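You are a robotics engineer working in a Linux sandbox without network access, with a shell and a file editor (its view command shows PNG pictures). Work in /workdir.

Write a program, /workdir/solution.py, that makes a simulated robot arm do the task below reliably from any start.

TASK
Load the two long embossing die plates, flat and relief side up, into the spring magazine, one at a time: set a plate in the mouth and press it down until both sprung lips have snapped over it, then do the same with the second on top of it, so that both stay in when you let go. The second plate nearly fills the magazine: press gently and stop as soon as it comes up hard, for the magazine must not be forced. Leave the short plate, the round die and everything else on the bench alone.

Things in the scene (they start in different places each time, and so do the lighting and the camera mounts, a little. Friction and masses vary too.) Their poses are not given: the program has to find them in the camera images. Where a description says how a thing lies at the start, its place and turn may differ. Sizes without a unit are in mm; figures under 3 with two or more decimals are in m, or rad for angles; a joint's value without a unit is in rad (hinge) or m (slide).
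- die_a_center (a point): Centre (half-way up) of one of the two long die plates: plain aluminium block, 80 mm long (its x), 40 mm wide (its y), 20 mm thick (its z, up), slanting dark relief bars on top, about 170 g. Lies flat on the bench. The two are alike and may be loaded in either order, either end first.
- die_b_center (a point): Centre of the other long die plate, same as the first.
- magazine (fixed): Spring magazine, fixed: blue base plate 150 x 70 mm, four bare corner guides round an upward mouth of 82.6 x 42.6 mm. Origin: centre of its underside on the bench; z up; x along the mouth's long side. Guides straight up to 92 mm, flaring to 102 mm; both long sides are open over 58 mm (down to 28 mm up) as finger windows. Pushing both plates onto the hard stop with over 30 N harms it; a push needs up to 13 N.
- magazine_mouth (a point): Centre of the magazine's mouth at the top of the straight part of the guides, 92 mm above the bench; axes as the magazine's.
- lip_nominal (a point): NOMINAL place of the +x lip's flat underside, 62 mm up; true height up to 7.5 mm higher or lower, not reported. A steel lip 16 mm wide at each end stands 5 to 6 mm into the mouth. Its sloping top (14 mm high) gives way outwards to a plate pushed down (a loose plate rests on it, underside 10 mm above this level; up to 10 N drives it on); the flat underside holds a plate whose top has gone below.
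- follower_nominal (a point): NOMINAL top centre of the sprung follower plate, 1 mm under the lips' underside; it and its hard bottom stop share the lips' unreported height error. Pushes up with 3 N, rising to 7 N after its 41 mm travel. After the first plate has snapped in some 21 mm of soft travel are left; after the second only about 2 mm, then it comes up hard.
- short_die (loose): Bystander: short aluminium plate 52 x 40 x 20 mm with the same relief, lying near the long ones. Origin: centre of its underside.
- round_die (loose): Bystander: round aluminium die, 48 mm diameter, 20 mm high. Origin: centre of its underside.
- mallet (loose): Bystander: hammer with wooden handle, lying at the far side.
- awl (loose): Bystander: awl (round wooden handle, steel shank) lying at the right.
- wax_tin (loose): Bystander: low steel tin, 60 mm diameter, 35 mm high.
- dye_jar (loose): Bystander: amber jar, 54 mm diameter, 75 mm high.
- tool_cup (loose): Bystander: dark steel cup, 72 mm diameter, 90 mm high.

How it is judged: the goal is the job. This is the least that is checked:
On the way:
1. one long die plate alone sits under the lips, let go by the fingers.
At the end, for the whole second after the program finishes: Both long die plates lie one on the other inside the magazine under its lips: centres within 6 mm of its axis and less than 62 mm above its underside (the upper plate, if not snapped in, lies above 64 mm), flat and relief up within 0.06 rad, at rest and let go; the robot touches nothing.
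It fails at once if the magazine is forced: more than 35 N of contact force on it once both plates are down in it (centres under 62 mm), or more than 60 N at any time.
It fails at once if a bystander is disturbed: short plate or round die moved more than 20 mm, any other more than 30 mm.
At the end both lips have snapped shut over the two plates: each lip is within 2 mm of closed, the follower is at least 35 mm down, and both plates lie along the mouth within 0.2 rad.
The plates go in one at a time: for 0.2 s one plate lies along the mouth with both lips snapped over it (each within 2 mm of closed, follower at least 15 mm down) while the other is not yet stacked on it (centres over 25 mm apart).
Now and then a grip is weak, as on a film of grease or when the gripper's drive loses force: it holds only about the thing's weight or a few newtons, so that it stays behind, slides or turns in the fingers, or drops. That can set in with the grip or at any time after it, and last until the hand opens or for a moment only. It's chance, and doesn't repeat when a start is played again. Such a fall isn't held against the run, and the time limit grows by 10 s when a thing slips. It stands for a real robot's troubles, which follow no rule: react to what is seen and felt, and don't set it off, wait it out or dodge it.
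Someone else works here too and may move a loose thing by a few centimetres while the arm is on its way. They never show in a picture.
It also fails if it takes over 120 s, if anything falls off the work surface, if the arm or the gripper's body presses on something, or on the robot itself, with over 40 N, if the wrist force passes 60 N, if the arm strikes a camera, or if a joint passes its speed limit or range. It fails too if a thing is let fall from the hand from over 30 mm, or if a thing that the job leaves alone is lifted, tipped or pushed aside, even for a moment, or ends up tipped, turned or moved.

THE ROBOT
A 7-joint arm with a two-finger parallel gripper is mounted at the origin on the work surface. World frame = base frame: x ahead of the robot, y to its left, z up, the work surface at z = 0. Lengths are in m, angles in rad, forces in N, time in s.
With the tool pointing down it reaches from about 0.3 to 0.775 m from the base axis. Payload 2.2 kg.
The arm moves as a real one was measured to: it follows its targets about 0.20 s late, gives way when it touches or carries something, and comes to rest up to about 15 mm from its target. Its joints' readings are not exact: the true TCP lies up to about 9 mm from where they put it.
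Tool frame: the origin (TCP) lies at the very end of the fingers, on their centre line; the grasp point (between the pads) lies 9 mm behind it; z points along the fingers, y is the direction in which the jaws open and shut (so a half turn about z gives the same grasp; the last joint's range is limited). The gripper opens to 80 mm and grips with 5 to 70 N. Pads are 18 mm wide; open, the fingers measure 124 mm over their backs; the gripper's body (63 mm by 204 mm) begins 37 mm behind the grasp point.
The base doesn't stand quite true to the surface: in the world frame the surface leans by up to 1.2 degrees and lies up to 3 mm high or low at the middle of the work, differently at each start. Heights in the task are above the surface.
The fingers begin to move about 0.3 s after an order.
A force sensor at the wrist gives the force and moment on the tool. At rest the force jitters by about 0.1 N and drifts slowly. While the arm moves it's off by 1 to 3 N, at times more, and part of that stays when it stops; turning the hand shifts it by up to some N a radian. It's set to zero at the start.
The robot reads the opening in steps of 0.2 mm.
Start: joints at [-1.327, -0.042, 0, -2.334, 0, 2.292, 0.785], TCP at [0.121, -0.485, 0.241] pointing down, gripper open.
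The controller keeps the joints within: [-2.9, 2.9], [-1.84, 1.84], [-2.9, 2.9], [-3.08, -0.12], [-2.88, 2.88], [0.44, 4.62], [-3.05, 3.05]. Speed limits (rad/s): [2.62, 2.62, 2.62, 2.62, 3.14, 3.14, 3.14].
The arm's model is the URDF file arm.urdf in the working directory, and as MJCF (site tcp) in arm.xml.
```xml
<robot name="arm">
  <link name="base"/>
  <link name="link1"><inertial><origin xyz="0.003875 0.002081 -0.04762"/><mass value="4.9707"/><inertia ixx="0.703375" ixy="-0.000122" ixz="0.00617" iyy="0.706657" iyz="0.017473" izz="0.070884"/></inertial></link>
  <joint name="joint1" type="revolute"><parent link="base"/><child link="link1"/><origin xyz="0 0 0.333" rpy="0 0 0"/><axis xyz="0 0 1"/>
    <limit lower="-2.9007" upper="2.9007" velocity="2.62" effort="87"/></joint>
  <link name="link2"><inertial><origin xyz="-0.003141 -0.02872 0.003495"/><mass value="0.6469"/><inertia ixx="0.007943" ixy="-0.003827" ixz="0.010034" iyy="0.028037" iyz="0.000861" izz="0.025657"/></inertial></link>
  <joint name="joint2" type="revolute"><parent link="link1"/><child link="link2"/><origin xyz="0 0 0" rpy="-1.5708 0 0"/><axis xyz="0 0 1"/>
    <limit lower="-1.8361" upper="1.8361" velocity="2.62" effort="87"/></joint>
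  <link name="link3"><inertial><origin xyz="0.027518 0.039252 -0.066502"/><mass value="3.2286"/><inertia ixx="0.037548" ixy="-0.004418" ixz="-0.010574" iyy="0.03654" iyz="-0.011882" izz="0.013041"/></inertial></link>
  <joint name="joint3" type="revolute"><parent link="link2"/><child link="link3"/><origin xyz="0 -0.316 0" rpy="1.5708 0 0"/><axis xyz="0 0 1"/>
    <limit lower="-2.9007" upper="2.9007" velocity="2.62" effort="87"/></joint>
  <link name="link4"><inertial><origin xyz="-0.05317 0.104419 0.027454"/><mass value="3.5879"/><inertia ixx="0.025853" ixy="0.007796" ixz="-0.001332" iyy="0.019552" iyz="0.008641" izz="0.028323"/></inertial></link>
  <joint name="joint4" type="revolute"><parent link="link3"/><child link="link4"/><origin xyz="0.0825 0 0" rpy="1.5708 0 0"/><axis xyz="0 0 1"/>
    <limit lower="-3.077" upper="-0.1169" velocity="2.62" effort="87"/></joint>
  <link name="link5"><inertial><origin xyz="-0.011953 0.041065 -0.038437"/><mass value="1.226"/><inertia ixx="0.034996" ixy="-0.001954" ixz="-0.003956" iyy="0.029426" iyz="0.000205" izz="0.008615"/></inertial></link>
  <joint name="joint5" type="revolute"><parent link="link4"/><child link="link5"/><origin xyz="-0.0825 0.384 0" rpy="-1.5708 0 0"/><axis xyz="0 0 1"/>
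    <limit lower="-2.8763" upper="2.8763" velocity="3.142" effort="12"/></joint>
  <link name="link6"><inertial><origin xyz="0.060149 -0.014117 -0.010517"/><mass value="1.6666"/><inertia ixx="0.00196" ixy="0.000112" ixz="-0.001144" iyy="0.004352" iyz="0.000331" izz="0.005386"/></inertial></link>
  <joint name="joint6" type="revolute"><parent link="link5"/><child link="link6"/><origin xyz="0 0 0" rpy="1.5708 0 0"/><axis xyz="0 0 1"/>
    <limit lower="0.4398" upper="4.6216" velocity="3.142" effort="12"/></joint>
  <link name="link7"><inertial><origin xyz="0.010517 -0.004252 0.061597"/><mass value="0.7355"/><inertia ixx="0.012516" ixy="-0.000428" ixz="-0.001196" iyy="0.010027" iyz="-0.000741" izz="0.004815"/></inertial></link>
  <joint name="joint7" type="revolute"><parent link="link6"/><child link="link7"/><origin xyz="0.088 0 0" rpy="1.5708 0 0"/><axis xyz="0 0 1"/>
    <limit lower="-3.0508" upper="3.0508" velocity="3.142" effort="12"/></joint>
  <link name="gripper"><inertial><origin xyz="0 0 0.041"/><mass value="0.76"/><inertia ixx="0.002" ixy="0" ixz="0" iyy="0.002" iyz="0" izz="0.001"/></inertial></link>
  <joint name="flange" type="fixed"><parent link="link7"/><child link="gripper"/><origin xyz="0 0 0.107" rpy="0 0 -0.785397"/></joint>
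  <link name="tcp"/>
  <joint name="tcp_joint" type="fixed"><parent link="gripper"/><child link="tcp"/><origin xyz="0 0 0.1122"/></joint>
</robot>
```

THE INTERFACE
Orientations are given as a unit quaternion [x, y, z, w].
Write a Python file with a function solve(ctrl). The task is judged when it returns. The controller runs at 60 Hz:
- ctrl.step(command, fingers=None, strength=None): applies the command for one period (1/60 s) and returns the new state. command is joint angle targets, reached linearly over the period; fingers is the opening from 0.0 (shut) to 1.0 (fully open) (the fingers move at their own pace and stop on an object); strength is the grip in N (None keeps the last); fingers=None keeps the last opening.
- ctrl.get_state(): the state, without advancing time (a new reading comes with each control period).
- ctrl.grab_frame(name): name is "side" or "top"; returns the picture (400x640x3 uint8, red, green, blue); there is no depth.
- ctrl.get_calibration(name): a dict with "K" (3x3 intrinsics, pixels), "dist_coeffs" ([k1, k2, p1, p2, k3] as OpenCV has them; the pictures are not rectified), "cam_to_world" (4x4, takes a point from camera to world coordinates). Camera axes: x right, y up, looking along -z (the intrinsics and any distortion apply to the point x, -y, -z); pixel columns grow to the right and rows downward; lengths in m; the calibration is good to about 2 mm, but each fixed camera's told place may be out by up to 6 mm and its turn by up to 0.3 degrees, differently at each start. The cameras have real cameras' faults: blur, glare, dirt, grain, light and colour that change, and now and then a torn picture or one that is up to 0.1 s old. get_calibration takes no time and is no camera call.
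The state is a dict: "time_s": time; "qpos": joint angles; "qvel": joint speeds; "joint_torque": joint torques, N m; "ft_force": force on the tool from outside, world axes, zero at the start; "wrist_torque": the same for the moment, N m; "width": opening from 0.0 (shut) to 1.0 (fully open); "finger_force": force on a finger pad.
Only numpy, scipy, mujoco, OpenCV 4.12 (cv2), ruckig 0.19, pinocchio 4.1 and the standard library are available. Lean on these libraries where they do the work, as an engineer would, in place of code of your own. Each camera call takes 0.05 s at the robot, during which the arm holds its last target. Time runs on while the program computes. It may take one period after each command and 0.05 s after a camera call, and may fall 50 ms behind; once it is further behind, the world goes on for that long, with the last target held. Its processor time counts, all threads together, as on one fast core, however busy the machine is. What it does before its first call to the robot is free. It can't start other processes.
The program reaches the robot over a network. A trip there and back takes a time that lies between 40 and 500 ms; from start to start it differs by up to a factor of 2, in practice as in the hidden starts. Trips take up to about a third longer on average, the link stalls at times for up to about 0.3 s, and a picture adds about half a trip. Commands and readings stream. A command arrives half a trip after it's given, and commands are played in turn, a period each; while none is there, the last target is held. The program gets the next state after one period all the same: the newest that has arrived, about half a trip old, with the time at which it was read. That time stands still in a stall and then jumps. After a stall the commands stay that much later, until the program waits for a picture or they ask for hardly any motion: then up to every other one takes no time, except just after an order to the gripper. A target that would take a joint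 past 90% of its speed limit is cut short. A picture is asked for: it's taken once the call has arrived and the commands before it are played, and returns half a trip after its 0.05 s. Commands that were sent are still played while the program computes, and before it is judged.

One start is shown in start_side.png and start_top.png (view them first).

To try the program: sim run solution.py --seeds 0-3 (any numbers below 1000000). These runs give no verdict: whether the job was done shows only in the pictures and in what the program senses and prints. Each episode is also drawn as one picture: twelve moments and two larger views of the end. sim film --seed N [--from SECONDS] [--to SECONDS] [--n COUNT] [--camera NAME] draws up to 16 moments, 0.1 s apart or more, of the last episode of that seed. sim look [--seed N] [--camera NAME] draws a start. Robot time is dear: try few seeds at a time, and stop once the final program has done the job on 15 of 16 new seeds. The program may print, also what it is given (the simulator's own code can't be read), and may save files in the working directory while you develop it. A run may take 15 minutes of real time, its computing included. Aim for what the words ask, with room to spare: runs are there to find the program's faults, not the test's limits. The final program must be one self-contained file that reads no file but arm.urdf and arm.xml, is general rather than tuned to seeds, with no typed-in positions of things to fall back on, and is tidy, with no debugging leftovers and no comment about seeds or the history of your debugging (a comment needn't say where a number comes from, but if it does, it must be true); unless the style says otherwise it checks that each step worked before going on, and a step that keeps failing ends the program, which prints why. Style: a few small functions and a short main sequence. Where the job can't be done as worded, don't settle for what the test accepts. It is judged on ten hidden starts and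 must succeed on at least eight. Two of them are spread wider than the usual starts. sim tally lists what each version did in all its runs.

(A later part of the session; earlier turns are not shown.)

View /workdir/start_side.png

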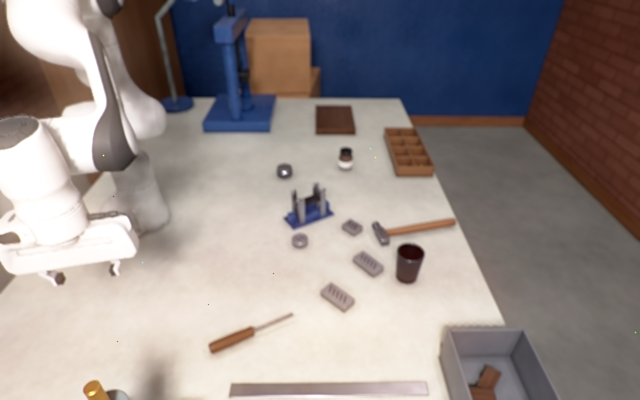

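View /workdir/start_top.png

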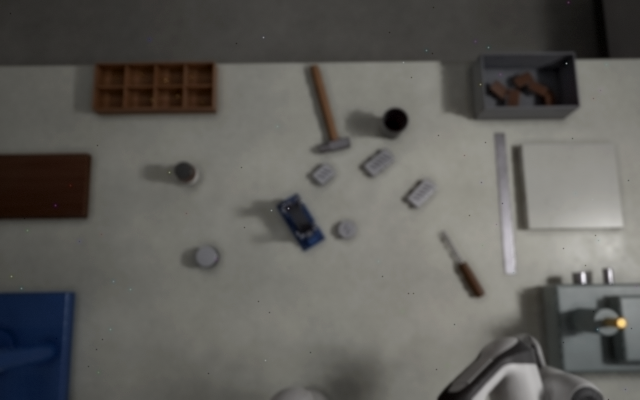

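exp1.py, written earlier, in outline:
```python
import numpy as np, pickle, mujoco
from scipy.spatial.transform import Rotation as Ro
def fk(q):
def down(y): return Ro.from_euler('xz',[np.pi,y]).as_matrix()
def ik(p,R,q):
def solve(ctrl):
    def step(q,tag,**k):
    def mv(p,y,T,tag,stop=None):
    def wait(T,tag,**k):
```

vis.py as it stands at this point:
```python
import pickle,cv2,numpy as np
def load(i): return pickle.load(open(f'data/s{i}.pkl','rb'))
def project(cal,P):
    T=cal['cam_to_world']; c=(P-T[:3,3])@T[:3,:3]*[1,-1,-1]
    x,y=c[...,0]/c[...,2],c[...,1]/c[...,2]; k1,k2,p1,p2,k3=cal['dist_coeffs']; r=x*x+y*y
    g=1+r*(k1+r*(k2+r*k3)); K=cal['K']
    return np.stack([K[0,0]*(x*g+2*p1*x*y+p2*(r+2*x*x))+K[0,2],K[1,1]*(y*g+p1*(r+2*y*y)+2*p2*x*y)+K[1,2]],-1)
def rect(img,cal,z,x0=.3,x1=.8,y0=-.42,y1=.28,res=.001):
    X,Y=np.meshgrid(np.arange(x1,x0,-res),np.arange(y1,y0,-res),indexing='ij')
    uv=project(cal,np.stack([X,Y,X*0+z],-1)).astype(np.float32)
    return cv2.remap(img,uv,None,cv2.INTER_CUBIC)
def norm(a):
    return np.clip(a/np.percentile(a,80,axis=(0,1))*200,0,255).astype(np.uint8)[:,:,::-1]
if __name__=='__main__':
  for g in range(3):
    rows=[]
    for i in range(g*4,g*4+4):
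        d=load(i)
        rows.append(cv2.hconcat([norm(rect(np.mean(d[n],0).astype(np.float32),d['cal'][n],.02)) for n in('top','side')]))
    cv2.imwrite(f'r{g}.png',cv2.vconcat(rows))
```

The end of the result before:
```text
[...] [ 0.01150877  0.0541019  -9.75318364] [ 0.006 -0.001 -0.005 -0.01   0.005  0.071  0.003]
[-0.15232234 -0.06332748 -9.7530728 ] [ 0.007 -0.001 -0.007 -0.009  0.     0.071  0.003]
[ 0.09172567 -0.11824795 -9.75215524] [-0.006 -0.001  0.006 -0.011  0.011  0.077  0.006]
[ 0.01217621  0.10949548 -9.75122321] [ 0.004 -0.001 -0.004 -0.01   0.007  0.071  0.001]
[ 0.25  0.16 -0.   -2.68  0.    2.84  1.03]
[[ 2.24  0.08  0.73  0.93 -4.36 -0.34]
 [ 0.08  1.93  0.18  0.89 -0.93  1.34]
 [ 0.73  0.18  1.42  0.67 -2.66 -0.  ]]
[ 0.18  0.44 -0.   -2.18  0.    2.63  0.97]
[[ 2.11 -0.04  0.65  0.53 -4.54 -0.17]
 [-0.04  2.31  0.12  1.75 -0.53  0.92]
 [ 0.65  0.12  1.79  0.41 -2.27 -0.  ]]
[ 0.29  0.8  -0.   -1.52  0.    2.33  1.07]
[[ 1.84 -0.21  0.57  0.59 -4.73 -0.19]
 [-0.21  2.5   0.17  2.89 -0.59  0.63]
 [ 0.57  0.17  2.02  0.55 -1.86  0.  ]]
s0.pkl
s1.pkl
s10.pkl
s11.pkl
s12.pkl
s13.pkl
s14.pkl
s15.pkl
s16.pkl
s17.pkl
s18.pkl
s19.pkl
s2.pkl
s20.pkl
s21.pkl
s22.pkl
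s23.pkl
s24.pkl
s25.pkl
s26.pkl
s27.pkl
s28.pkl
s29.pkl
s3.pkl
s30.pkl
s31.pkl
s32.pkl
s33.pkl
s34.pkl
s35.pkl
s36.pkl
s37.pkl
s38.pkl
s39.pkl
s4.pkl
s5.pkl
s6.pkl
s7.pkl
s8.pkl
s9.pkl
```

```bash
cd /workdir; cat > a5.py <<'E'
from exp1 import *; from vis import *
np.set_printoptions(suppress=True,linewidth=160)
def grav(q,g):
    m.opt.gravity[:]=g; d.qpos[:]=q;d.qvel[:]=0;mujoco.mj_forward(m,d);return d.qfrc_bias.copy()
G=[]
for i in range(12,40):
    s=load(i)['s'];A=np.array([grav(s['qpos'],e) for e in np.eye(3)]).T
    g=np.linalg.lstsq(A,s['joint_torque'],rcond=None)[0];G.append(g)
G=np.array(G);print(np.c_[G,np.degrees(np.hypot(G[:,0],G[:,1])/9.81)].round(3),G.mean(0));print(A.round(3))
for g in range(2):
    t=[]
    for i in range(12+g*14,26+g*14):
        D=load(i);t.append(cv2.hconcat([norm(rect(np.mean(D[n],0).astype(np.float32),D['cal'][n],.02,.28,.8,-.42,.38,.0018)) for n in('top','side')]))
    cv2.imwrite(f'r{g}.png',cv2.vconcat([cv2.hconcat(t[r*2:r*2+2]) for r in range(7)]))
E
python3 a5.py
```

View /workdir/r0.png

View /workdir/r1.png

```text
[[ 0.146 -0.154 -9.749  1.242]
 [-0.101 -0.006 -9.754  0.59 ]
 [ 0.104 -0.128 -9.752  0.965]
 [ 0.051  0.096 -9.753  0.633]
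 [-0.02  -0.136 -9.75   0.805]
 [ 0.059  0.098 -9.752  0.67 ]
 [ 0.182 -0.021 -9.751  1.07 ]
 [ 0.129  0.045 -9.753  0.796]
 [ 0.134 -0.179 -9.749  1.307]
 [-0.162 -0.146 -9.751  1.272]
 [-0.07  -0.112 -9.751  0.768]
 [ 0.085 -0.158 -9.75   1.046]
 [ 0.141  0.104 -9.75   1.026]
 [-0.137 -0.113 -9.751  1.038]
 [-0.021 -0.123 -9.754  0.727]
 [ 0.144  0.067 -9.75   0.931]
 [ 0.124 -0.034 -9.753  0.752]
 [ 0.019 -0.254 -9.751  1.485]
 [ 0.156 -0.15  -9.75   1.262]
 [ 0.217  0.013 -9.749  1.269]
 [ 0.105 -0.057 -9.753  0.699]
 [-0.137 -0.105 -9.751  1.006]
 [-0.033 -0.014 -9.753  0.211]
 [-0.015  0.035 -9.754  0.223]
 [-0.113 -0.083 -9.752  0.818]
 [-0.018 -0.236 -9.751  1.381]
 [ 0.138 -0.201 -9.748  1.421]
 [ 0.155  0.095 -9.749  1.063]] [ 0.04515966 -0.0662835  -9.75127314]
[[-2.643 -0.767  0.   ]
 [-0.552  2.22   2.73 ]
 [-2.719 -0.772  0.004]
 [-0.262  1.052 -2.125]
 [ 0.025  0.05  -0.049]
 [-0.044  0.176 -0.24 ]
 [ 0.008 -0.001  0.   ]]
```

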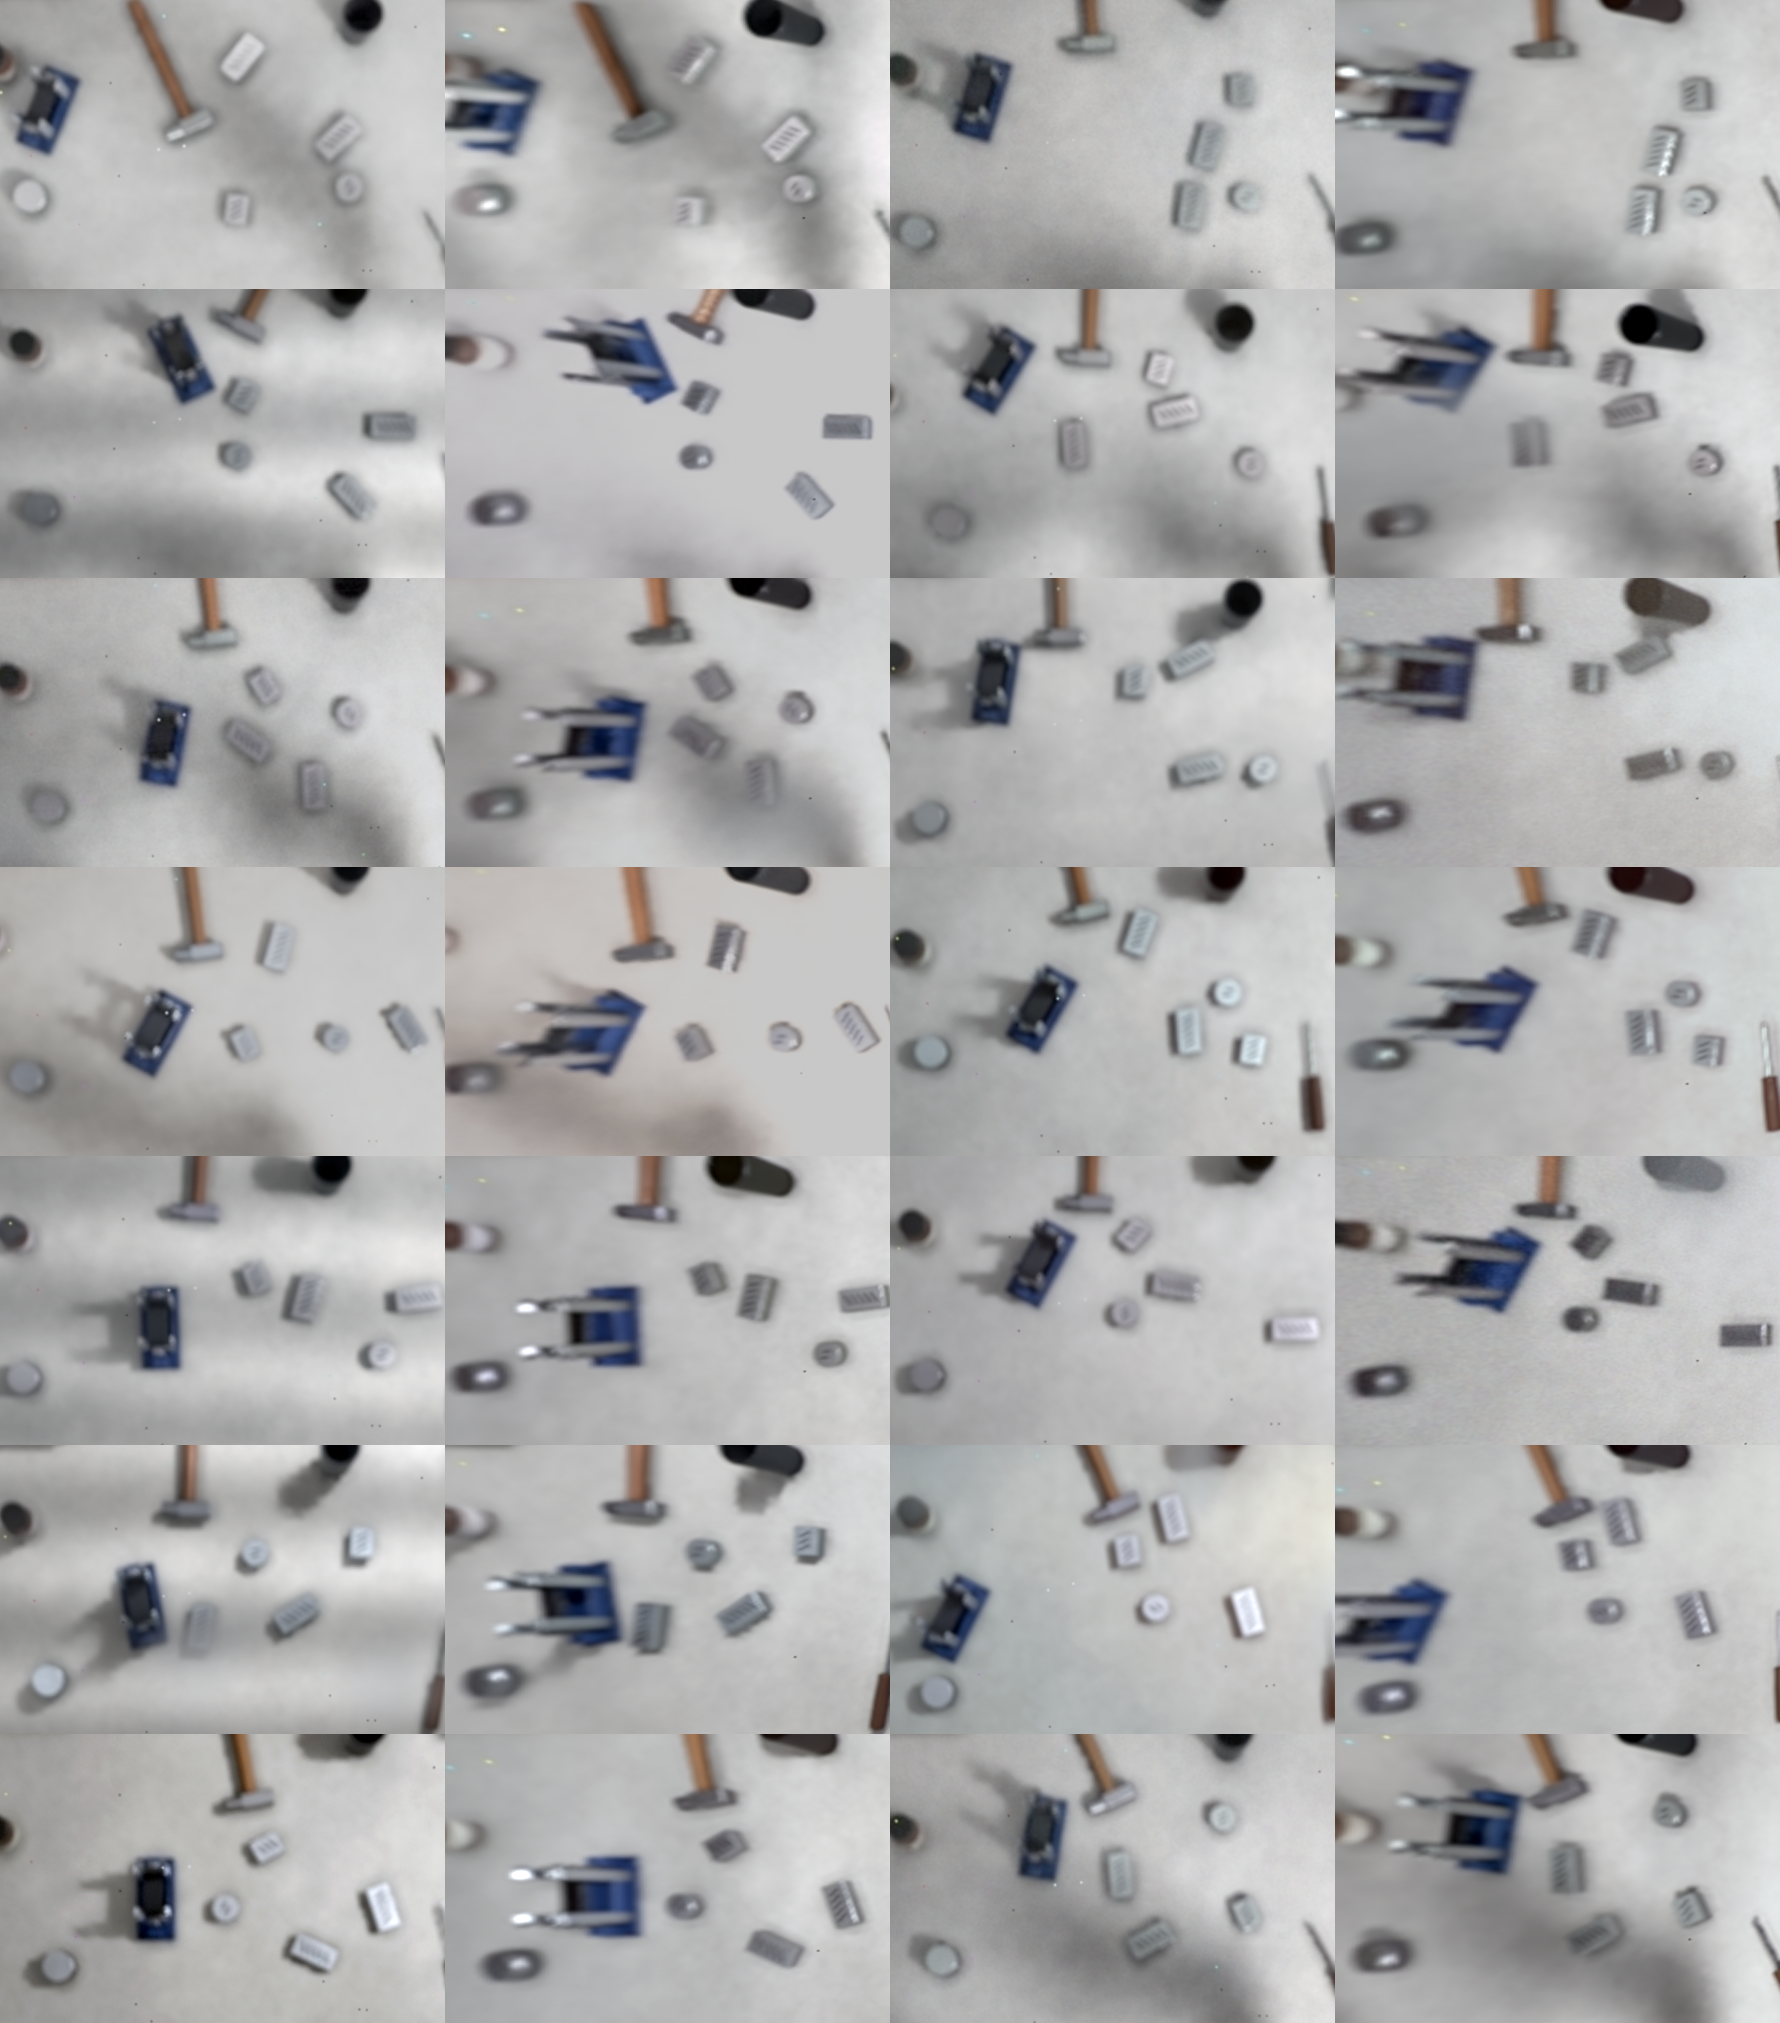

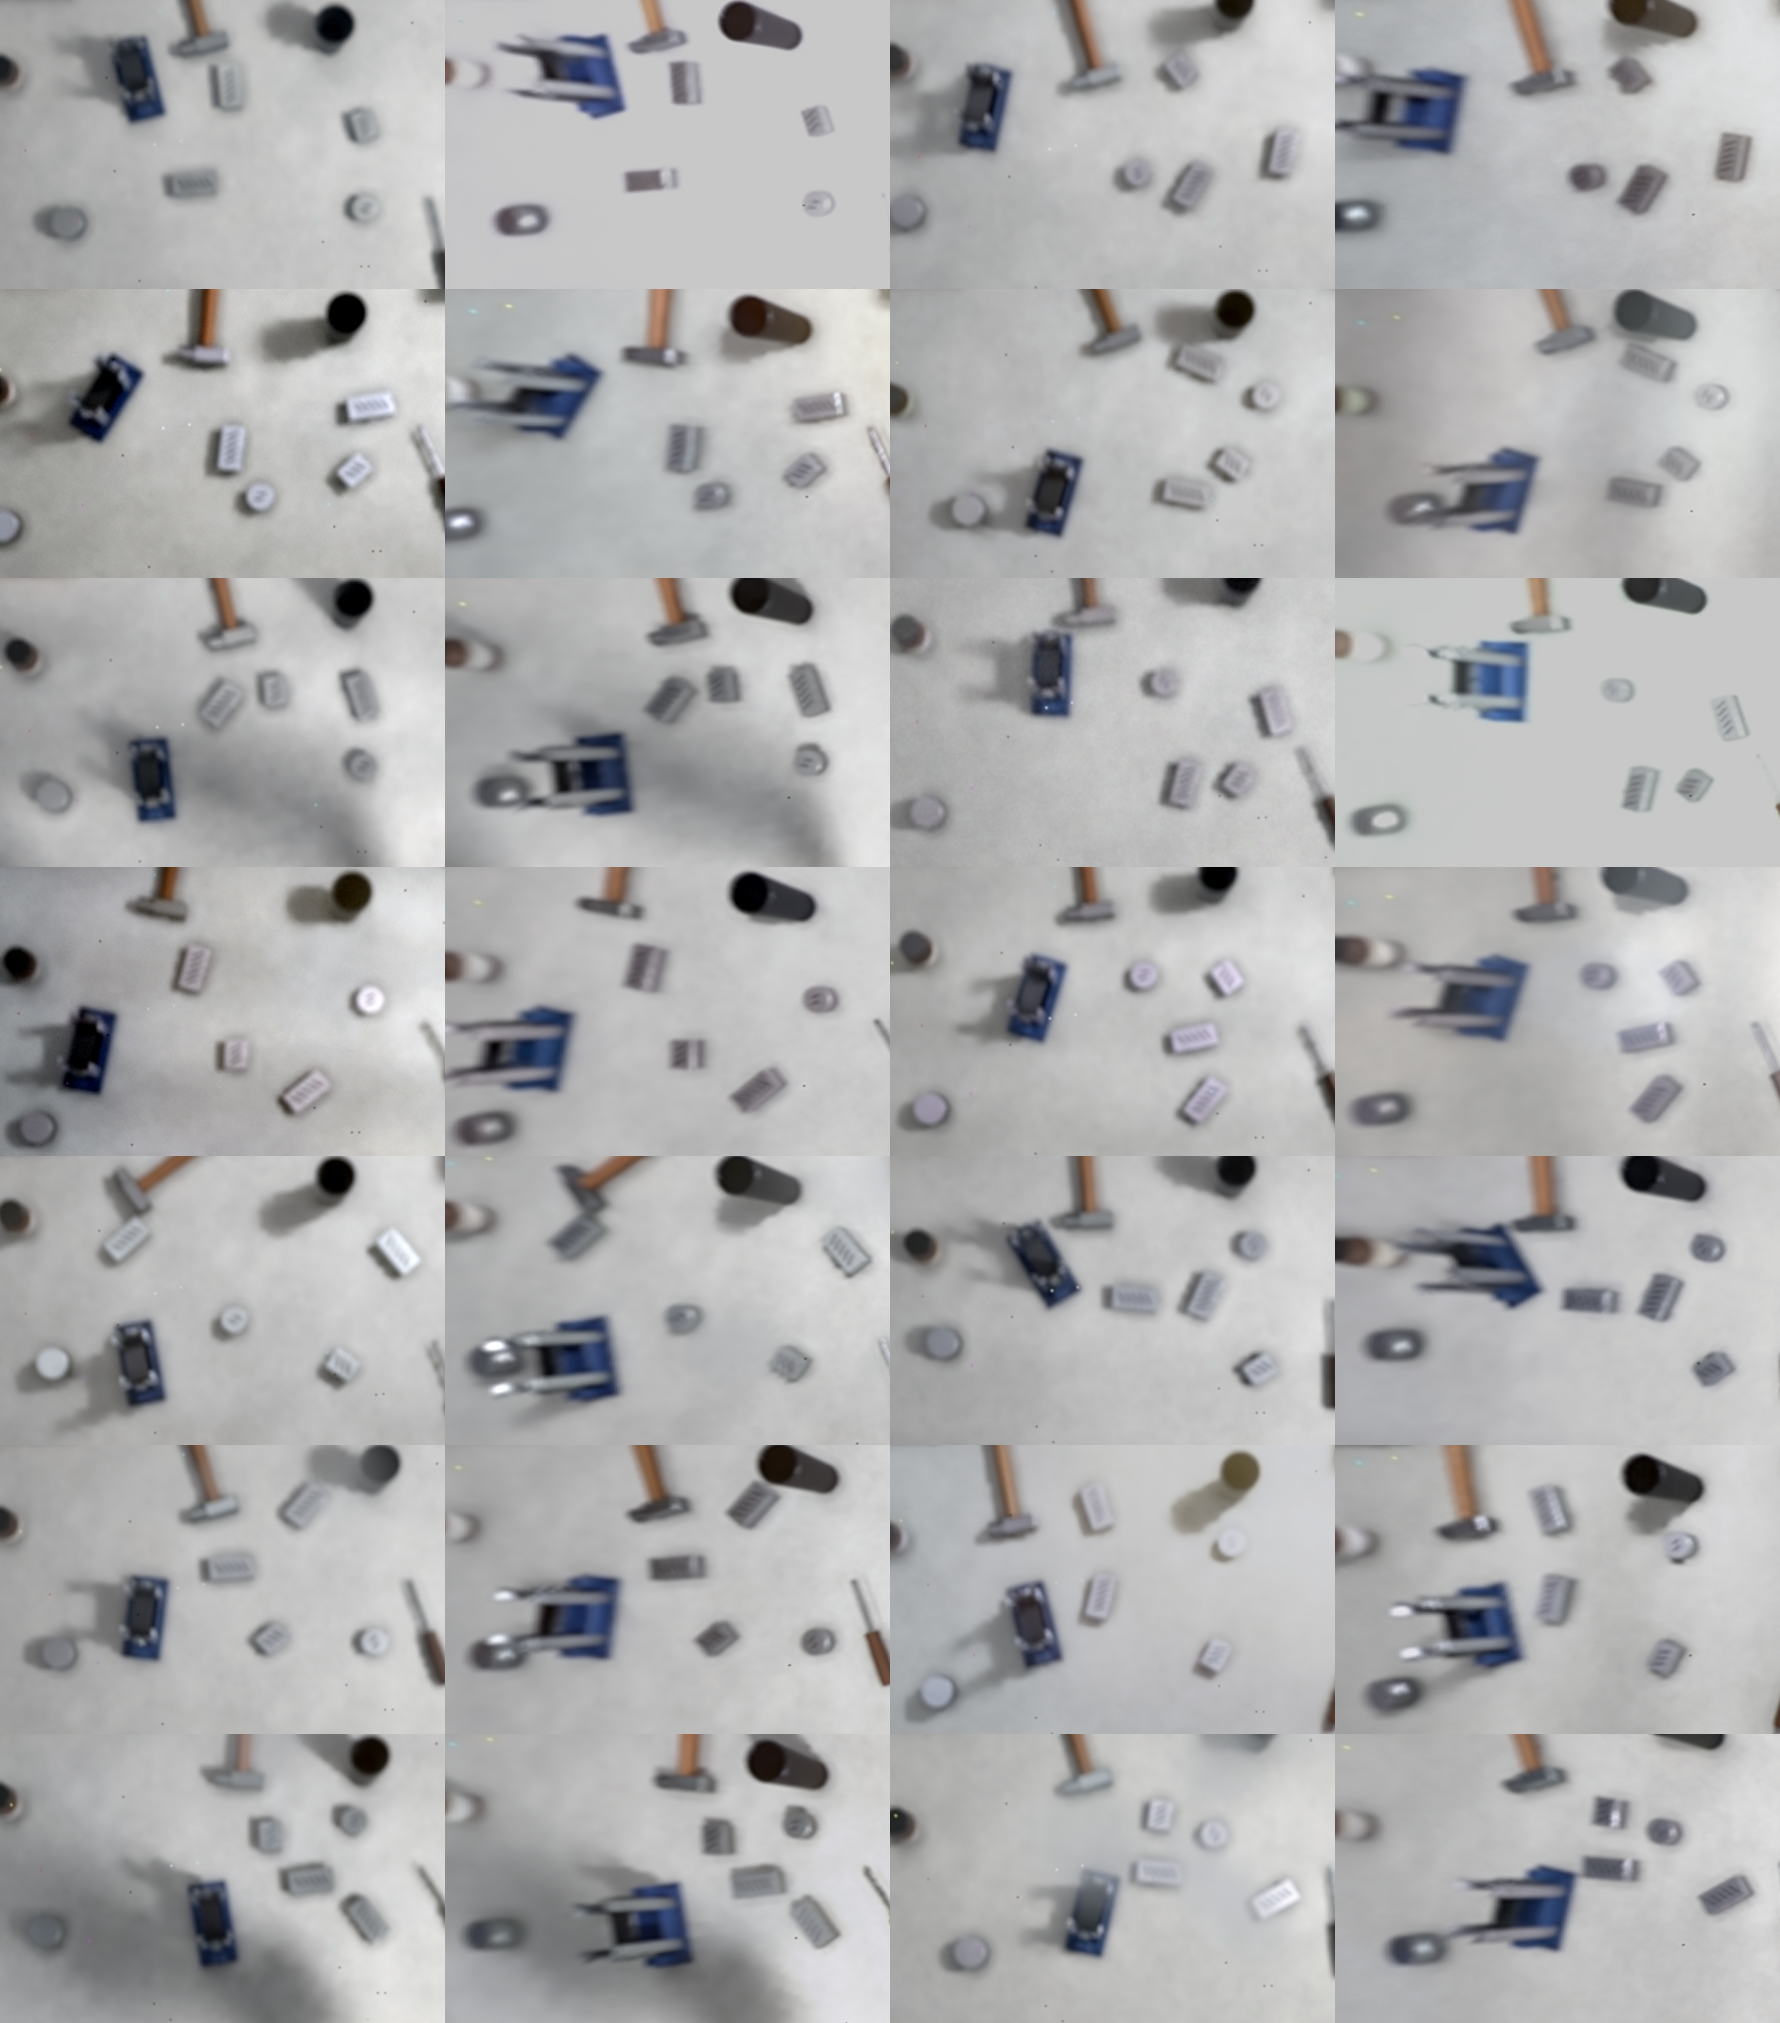

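```bash
cd /workdir; cat > a5.py <<'E'
from exp1 import *; from vis import *
np.set_printoptions(suppress=True,linewidth=160)
def grav(q,g):
    m.opt.gravity[:]=g; d.qpos[:]=q;d.qvel[:]=0;mujoco.mj_forward(m,d);return d.qfrc_bias.copy()
G=[]
for i in range(12,40):
    s=load(i)['s'];q=s['qpos'];A=np.c_[np.array([grav(q,e) for e in np.eye(3)[:2]]).T,fk(q)[2][3:5].T]
    b=s['joint_torque']-grav(q,[0,0,-9.81]);g=np.linalg.lstsq(A,b,rcond=None)[0];G.append(np.r_[g,abs(A@g-b).max()])
G=np.array(G);print(np.c_[G,np.degrees(np.hypot(G[:,0],G[:,1])/9.81)].round(3),G.mean(0))
E
python3 a5.py
cat > v2.py <<'E'
from vis import *
from scipy.optimize import least_squares
from scipy.special import expit
import time
def place(pose,pts):
    c,s=np.cos(pose[2]),np.sin(pose[2]); pts=np.asarray(pts,float)
    return pts@np.array([[c,s,0],[-s,c,0],[0,0,1]])+[pose[0],pose[1],0]
SQ=np.array([[1,1,0],[-1,1,0],[-1,-1,0],[1,-1,0.]])
def quad(l,w,z,x=0,y=0,yaw=0): return place((x,y,yaw),SQ*[l/2,w/2,0]+[0,0,z])
def gray(D,n):
    a=np.mean(D[n][:3],0).astype(np.float32).mean(2); m=cv2.medianBlur(a,3)
    return a
RES=.002;X0,X1,Y0,Y1=.28,.82,-.48,.42
def plan(img,cal,z):
    X,Y=np.meshgrid(np.arange(X0,X1,RES),np.arange(Y0,Y1,RES))
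    return cv2.remap(img,project(cal,np.stack([X,Y,X*0+z],-1)).astype(np.float32),None,cv2.INTER_LINEAR)
E
cat > a6.py <<'E'
from v2 import *
t=[]
for i,n,p in[(10,'side',(.515,-.32,-.38)),(10,'side',(.575,-.26,-.8)),(3,'side',(.565,-.24,-.75)),(28,'top',(.587,-.285,1.62)),(28,'top',(.51,-.035,-.15)),(5,'side',(.47,-.31,.65)),(34,'side',(.537,-.21,-.35)),(31,'side',(.42,-.17,-.2))]:
    D=load(i);a=np.mean(D[n],0).astype(np.float32)
    u,v=np.meshgrid(np.arange(-.06,.06,.00025),np.arange(.05,-.05,-.00025))
    P=place(p,np.stack([u,v,u*0+.02],-1));im=cv2.remap(a,project(D['cal'][n],P).astype(np.float32),None,cv2.INTER_CUBIC)
    im=cv2.normalize(im,None,0,255,cv2.NORM_MINMAX).astype(np.uint8);im[::40,::4]=(0,0,255);im[::4,::40]=(0,0,255);t.append(im)
cv2.imwrite('z.png',cv2.vconcat([cv2.hconcat(t[:4]),cv2.hconcat(t[4:])]))
E
python3 a6.py
```

View /workdir/z.png

```text
[[ 0.141 -0.137  0.11   0.053  0.024  1.151]
 [-0.105  0.01   0.105  0.04   0.018  0.617]
 [ 0.1   -0.112  0.107  0.036  0.026  0.875]
 [ 0.046  0.112  0.109  0.033  0.023  0.707]
 [-0.025 -0.119  0.11   0.041  0.027  0.712]
 [ 0.054  0.115  0.108  0.034  0.026  0.741]
 [ 0.177 -0.004  0.109  0.036  0.027  1.035]
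 [ 0.124  0.061  0.103  0.036  0.031  0.808]
 [ 0.129 -0.162  0.113  0.035  0.031  1.207]
 [-0.166 -0.13   0.112  0.038  0.023  1.231]
 [-0.074 -0.095  0.112  0.037  0.024  0.704]
 [ 0.08  -0.141  0.109  0.042  0.029  0.944]
 [ 0.136  0.121  0.112  0.037  0.025  1.066]
 [-0.142 -0.096  0.108  0.039  0.027  1.001]
 [-0.026 -0.107  0.107  0.038  0.018  0.643]
 [ 0.139  0.085  0.105  0.05   0.036  0.955]
 [ 0.12  -0.018  0.107  0.034  0.025  0.706]
 [ 0.015 -0.237  0.107  0.043  0.026  1.386]
 [ 0.151 -0.132  0.111  0.035  0.03   1.172]
 [ 0.212  0.03   0.11   0.035  0.035  1.25 ]
 [ 0.1   -0.041  0.104  0.047  0.023  0.634]
 [-0.142 -0.088  0.112  0.034  0.024  0.974]
 [-0.038  0.002  0.106  0.035  0.024  0.22 ]
 [-0.019  0.051  0.106  0.038  0.018  0.316]
 [-0.117 -0.067  0.105  0.043  0.026  0.788]
 [-0.023 -0.219  0.111  0.034  0.024  1.287]
 [ 0.133 -0.183  0.113  0.046  0.03   1.319]
 [ 0.15   0.112  0.114  0.038  0.026  1.096]] [ 0.04043152 -0.04959671  0.10873895  0.03879123  0.02599991]
```

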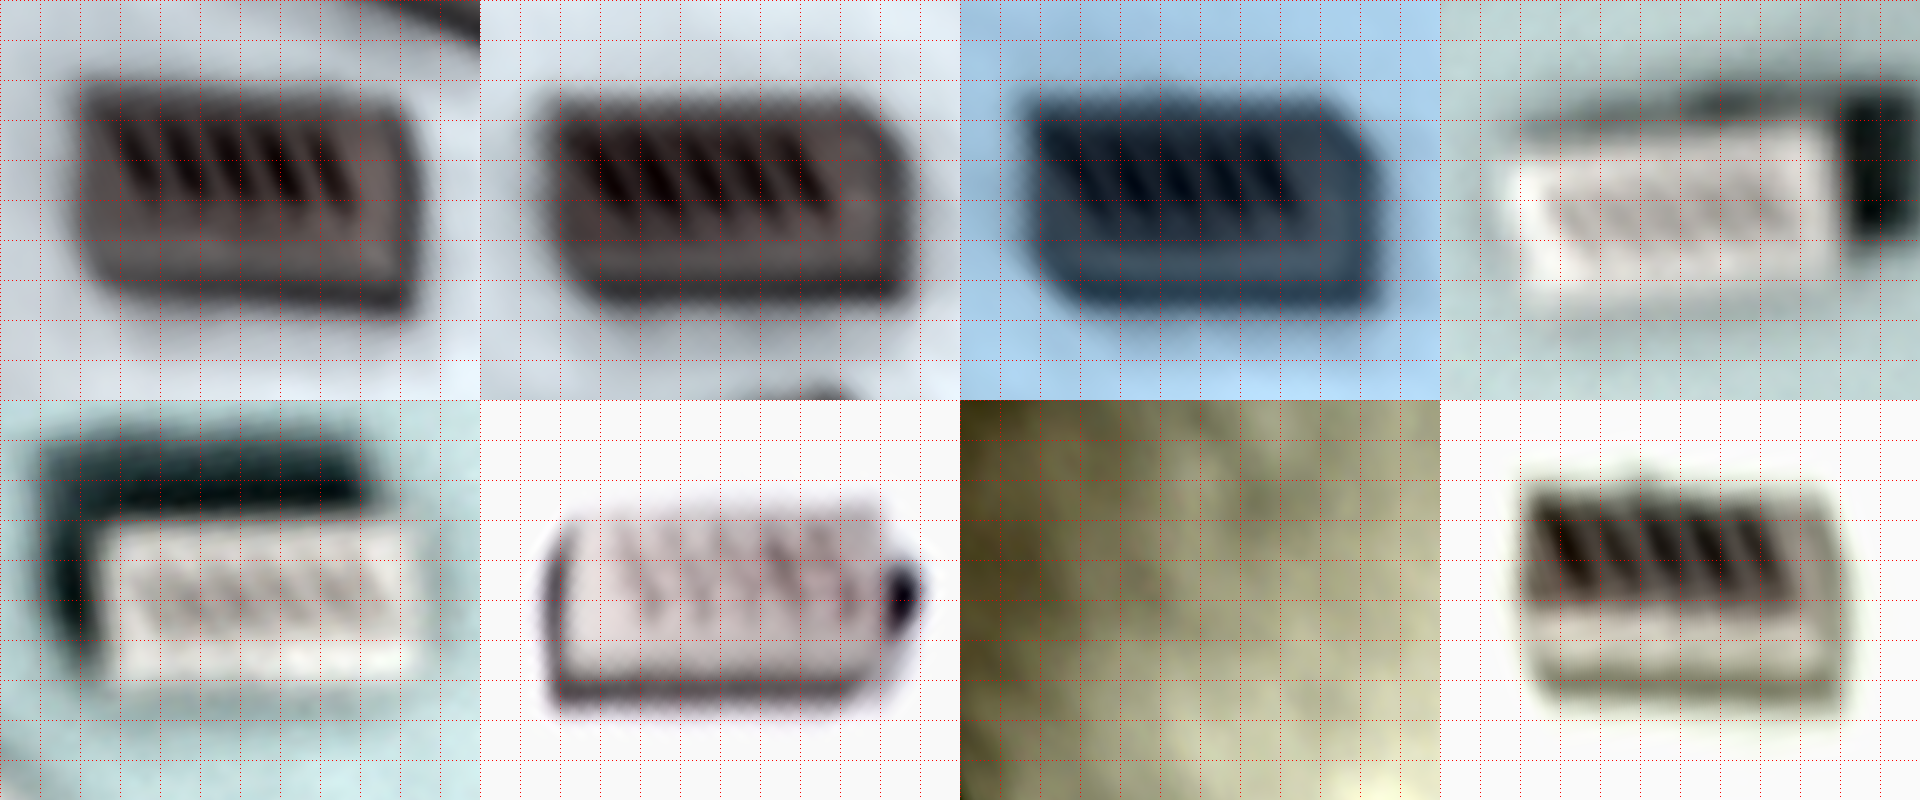

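```bash
cd /workdir; cat > v3.py <<'E'
import cv2,numpy as np,time
from scipy.optimize import least_squares
from scipy.special import expit
from vis import load,project,norm
cv2.setNumThreads(1)
def place(pose,pts):
    c,s=np.cos(pose[2]),np.sin(pose[2])
    return np.asarray(pts,float)@np.array([[c,s,0],[-s,c,0],[0,0,1]])+[pose[0],pose[1],0]
def quad(l,w,z,x=0,y=0,yaw=0):
    return place((x,y,yaw),[[l/2,w/2,z],[-l/2,w/2,z],[-l/2,-w/2,z],[l/2,-w/2,z]])
def box(l,w,z0,z1,x=0,y=0): return np.r_[quad(l,w,z0,x,y),quad(l,w,z1,x,y)]
BAR=[.0115,.025,.003,2.05,.021]
def plate_model(l,n):
    return [[box(l,.04,0,.02)],[box(l,.04,.006,.02)],[box(l,0,0,.02,0,s*.02) for s in(1,-1)],[quad(l,.04,.02)],
        [quad(BAR[1],BAR[2],BAR[4],(i-(n-1)/2)*BAR[0],0,BAR[3]) for i in range(n)]]
PLATE=plate_model(.08,5);SHORT=plate_model(.052,3)
POSTS=[(x*.037,y*.018) for x in(1,-1) for y in(1,-1)]
MAG=[[box(.15,.07,0,.006)],[box(.135,.03,0,.02),box(.06,.048,0,.028)],[box(.016,.014,.006,.1,x,y) for x,y in POSTS],[quad(.08,.038,.06)],[quad(.018,.016,.1,x*1.08,y*1.15) for x,y in POSTS],[quad(.012,.016,.076,x) for x in(.042,-.042)]]
def cover(cal,pts,uv,blur):
    h=project(cal,pts); h=h[cv2.convexHull(h.astype(np.float32),returnPoints=False)[:,0]]
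    if len(h)<3: return np.zeros(len(uv),np.float32)
    e=np.roll(h,-1,0)-h; n=np.c_[-e[:,1],e[:,0]]/np.hypot(*e.T)[:,None]*1.7/blur
    return (.5+.5*np.tanh(.5*(n.astype(np.float32)@uv.T-(n*h).sum(1).astype(np.float32)[:,None]))).prod(0)
def layers(cal,model,pose,uv,blur,shadow=None):
    body=place(pose,model[0][0])
    cols=[cover(cal,body,uv,3*blur)]
    if shadow is not None:
        cols.append(cover(cal,body*[1,1,0]+body[:,2:]*[*shadow,0],uv,1.3*blur))
    for parts in model:
        m=np.minimum(sum(cover(cal,place(pose,p),uv,blur) for p in parts),1)
        cols=[c*(1-m) for c in cols]+[m]
    c=(uv-uv.mean(0))/20
    return np.column_stack([np.ones(len(uv)),c,*cols])
CELL=.003
GX,GY=np.meshgrid(np.arange(.27,.84,CELL),np.arange(-.51,.42,CELL))
GRID=np.dstack([GX,GY,GX*0+.02])
def scores(img,cal,model,reach,step=12):
    uv=project(cal,GRID).astype(np.float32)
    flat=cv2.remap(img.mean(2),uv,None,cv2.INTER_LINEAR,borderMode=cv2.BORDER_REPLICATE)
    flat=flat/cv2.GaussianBlur(flat+3,(0,0),20)-1
    i,j=np.array(GX.shape)//2; r=int(reach/CELL); win=uv[i-r:i+r+1,j-r:j+r+1].reshape(-1,2); out=[]
    for yaw in np.radians(np.arange(-90,90,step)):
        pose=(GX[i,j],GY[i,j],yaw)
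        mask=cover(cal,place(pose,model[0][0]),win,3)>.08
        B=np.linalg.qr(layers(cal,model,pose,win,1.4)*mask[:,None])[0]
        f=lambda a,k:cv2.filter2D(a,-1,k.reshape(2*r+1,-1).astype(np.float32))**1
        en=[f(flat,b)**2 for b in B.T]
        var=f(flat**2,mask)-sum(en[:3])
        out.append(sum(en[3:])/(var+mask.sum()*.02**2))
    return np.array(out)
def fit(img,cal,model,pose,shadow=(0,.4),show=None):
    p=np.r_[pose,1.4,shadow]; sc=np.array([.002,.002,.04,.3,.2,.2])
    for rnd in range(2):
        c=project(cal,np.r_[p[:2],.01]).round().astype(int)
        uv=(np.mgrid[-45:46,-45:46].reshape(2,-1).T+c).clip(0,[639,399]).astype(np.float32)
        uv=uv[cover(cal,place(p,model[0][0]),uv,3)>.05]
        Y=img[uv[:,1].astype(int),uv[:,0].astype(int)]
        def res(p,w):
            A=layers(cal,model,p,uv,p[3],p[4:])*w[:,None]; y=Y*w[:,None]
            return y-A@np.linalg.solve(A.T@A+1e-3*np.eye(A.shape[1]),A.T@y)
        w=np.ones(len(uv))
        if rnd:
            e=np.linalg.norm(res(p,w),axis=1); w=1/np.sqrt(1+(e/(2.5*np.median(e)))**2)
        p0=p.copy()
        s=least_squares(lambda d:res(p0+(d-1)*sc,w).ravel(),np.ones(6),diff_step=.03,max_nfev=8,ftol=3e-3); p=p0+(s.x-1)*sc
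    r=res(p,np.ones(len(uv)))
    if show is not None:
        o=np.zeros((91,91*2,3));k=(uv-c+45).astype(int);o[k[:,1],k[:,0]]=Y;o[k[:,1],k[:,0]+91]=Y-r;show.append(o/Y.max()*255)
    A=np.c_[np.ones(len(uv)),uv-uv.mean(0)];base=Y-A@np.linalg.lstsq(A,Y,rcond=None)[0]
    return p,1-(r**2).sum()/(base**2).sum()
def picture(D,n):
    a=np.mean(D[n][:3],0).astype(np.float32);m=cv2.medianBlur(a,3)
    return m
def peaks(S,k,step=12):
    B=S.max(0);out=[]
    for _ in range(k):
        i,j=np.unravel_index(B.argmax(),B.shape);out.append((GX[i,j],GY[i,j],np.radians(-90+step*S[:,i,j].argmax()),B[i,j]))
        B[np.hypot(GX-GX[i,j],GY-GY[i,j])<.05]=0
    return out
if __name__=='__main__':
    import pickle;T=[];R={}
    for i in range(40):
        D=load(i);im={n:picture(D,n) for n in('top','side')};t=time.process_time()
        St=scores(im['top'],D['cal']['top'],PLATE,.066);Ss=scores(im['side'],D['cal']['side'],PLATE,.066)
        S=St*np.array([cv2.dilate(s,np.ones((15,11))) for s in Ss])
        P=peaks(S,5);print(i,round(time.process_time()-t,2),np.round([p[3] for p in P],2));R[i]=P
        v=norm(cv2.remap(im['top'],project(D['cal']['top'],GRID).astype(np.float32),None,1)).copy()
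        for k,p in enumerate(P):
            q=((place(p,quad(.08,.04,0))[:,:2]-[.27,-.51])/CELL).astype(np.int32);cv2.polylines(v,[q],1,(0,200,0) if k<2 else (0,0,255))
        cv2.putText(v,str(i),(2,14),0,.5,(255,0,0));T.append(v)
    cv2.imwrite('z.png',cv2.vconcat([cv2.hconcat(T[r*10:r*10+10]) for r in range(4)]));pickle.dump(R,open('cand.pkl','wb'))
E
OMP_NUM_THREADS=1 python3 v3.py
```

View /workdir/z.png

```text
0 0.68 [0.67 0.65 0.63 0.62 0.62]
1 0.69 [0.66 0.64 0.63 0.62 0.61]
2 0.69 [0.73 0.71 0.69 0.62 0.61]
3 0.67 [0.68 0.64 0.63 0.63 0.63]
4 0.67 [0.65 0.63 0.62 0.61 0.6 ]
5 0.66 [0.73 0.64 0.63 0.62 0.62]
6 0.66 [0.7  0.7  0.65 0.64 0.62]
7 0.65 [0.7  0.66 0.66 0.63 0.63]
8 0.66 [0.67 0.67 0.66 0.65 0.65]
9 0.64 [0.7  0.66 0.59 0.57 0.57]
10 0.63 [0.67 0.66 0.6  0.6  0.59]
11 0.67 [0.71 0.68 0.63 0.62 0.58]
12 0.68 [0.74 0.67 0.67 0.65 0.62]
13 0.68 [0.64 0.61 0.6  0.59 0.58]
14 0.66 [0.69 0.63 0.63 0.63 0.58]
15 0.64 [0.69 0.65 0.64 0.64 0.6 ]
16 0.66 [0.65 0.64 0.62 0.62 0.61]
17 0.67 [0.69 0.68 0.64 0.62 0.61]
18 0.64 [0.67 0.61 0.59 0.59 0.57]
19 0.66 [0.68 0.63 0.62 0.59 0.58]
20 0.67 [0.71 0.68 0.65 0.63 0.62]
21 0.67 [0.7  0.63 0.59 0.58 0.57]
22 0.67 [0.66 0.65 0.62 0.61 0.6 ]
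23 0.66 [0.72 0.68 0.65 0.61 0.61]
24 0.65 [0.66 0.65 0.65 0.65 0.64]
25 0.67 [0.68 0.65 0.61 0.6  0.59]
26 0.67 [0.72 0.65 0.65 0.62 0.59]
27 0.68 [0.69 0.65 0.64 0.64 0.62]
28 0.69 [0.69 0.66 0.65 0.63 0.62]
29 0.69 [0.67 0.63 0.62 0.6  0.59]
30 0.67 [0.67 0.65 0.63 0.62 0.62]
31 0.67 [0.68 0.61 0.59 0.58 0.56]
32 0.68 [0.63 0.62 0.61 0.6  0.6 ]
33 0.68 [0.67 0.64 0.63 0.61 0.6 ]
34 0.67 [0.68 0.68 0.67 0.66 0.64]
35 0.68 [0.7  0.63 0.62 0.61 0.6 ]
36 0.67 [0.69 0.67 0.66 0.66 0.62]
37 0.65 [0.67 0.67 0.65 0.61 0.59]
38 0.64 [0.69 0.65 0.65 0.61 0.6 ]
39 0.65 [0.77 0.69 0.61 0.6  0.6 ]
```

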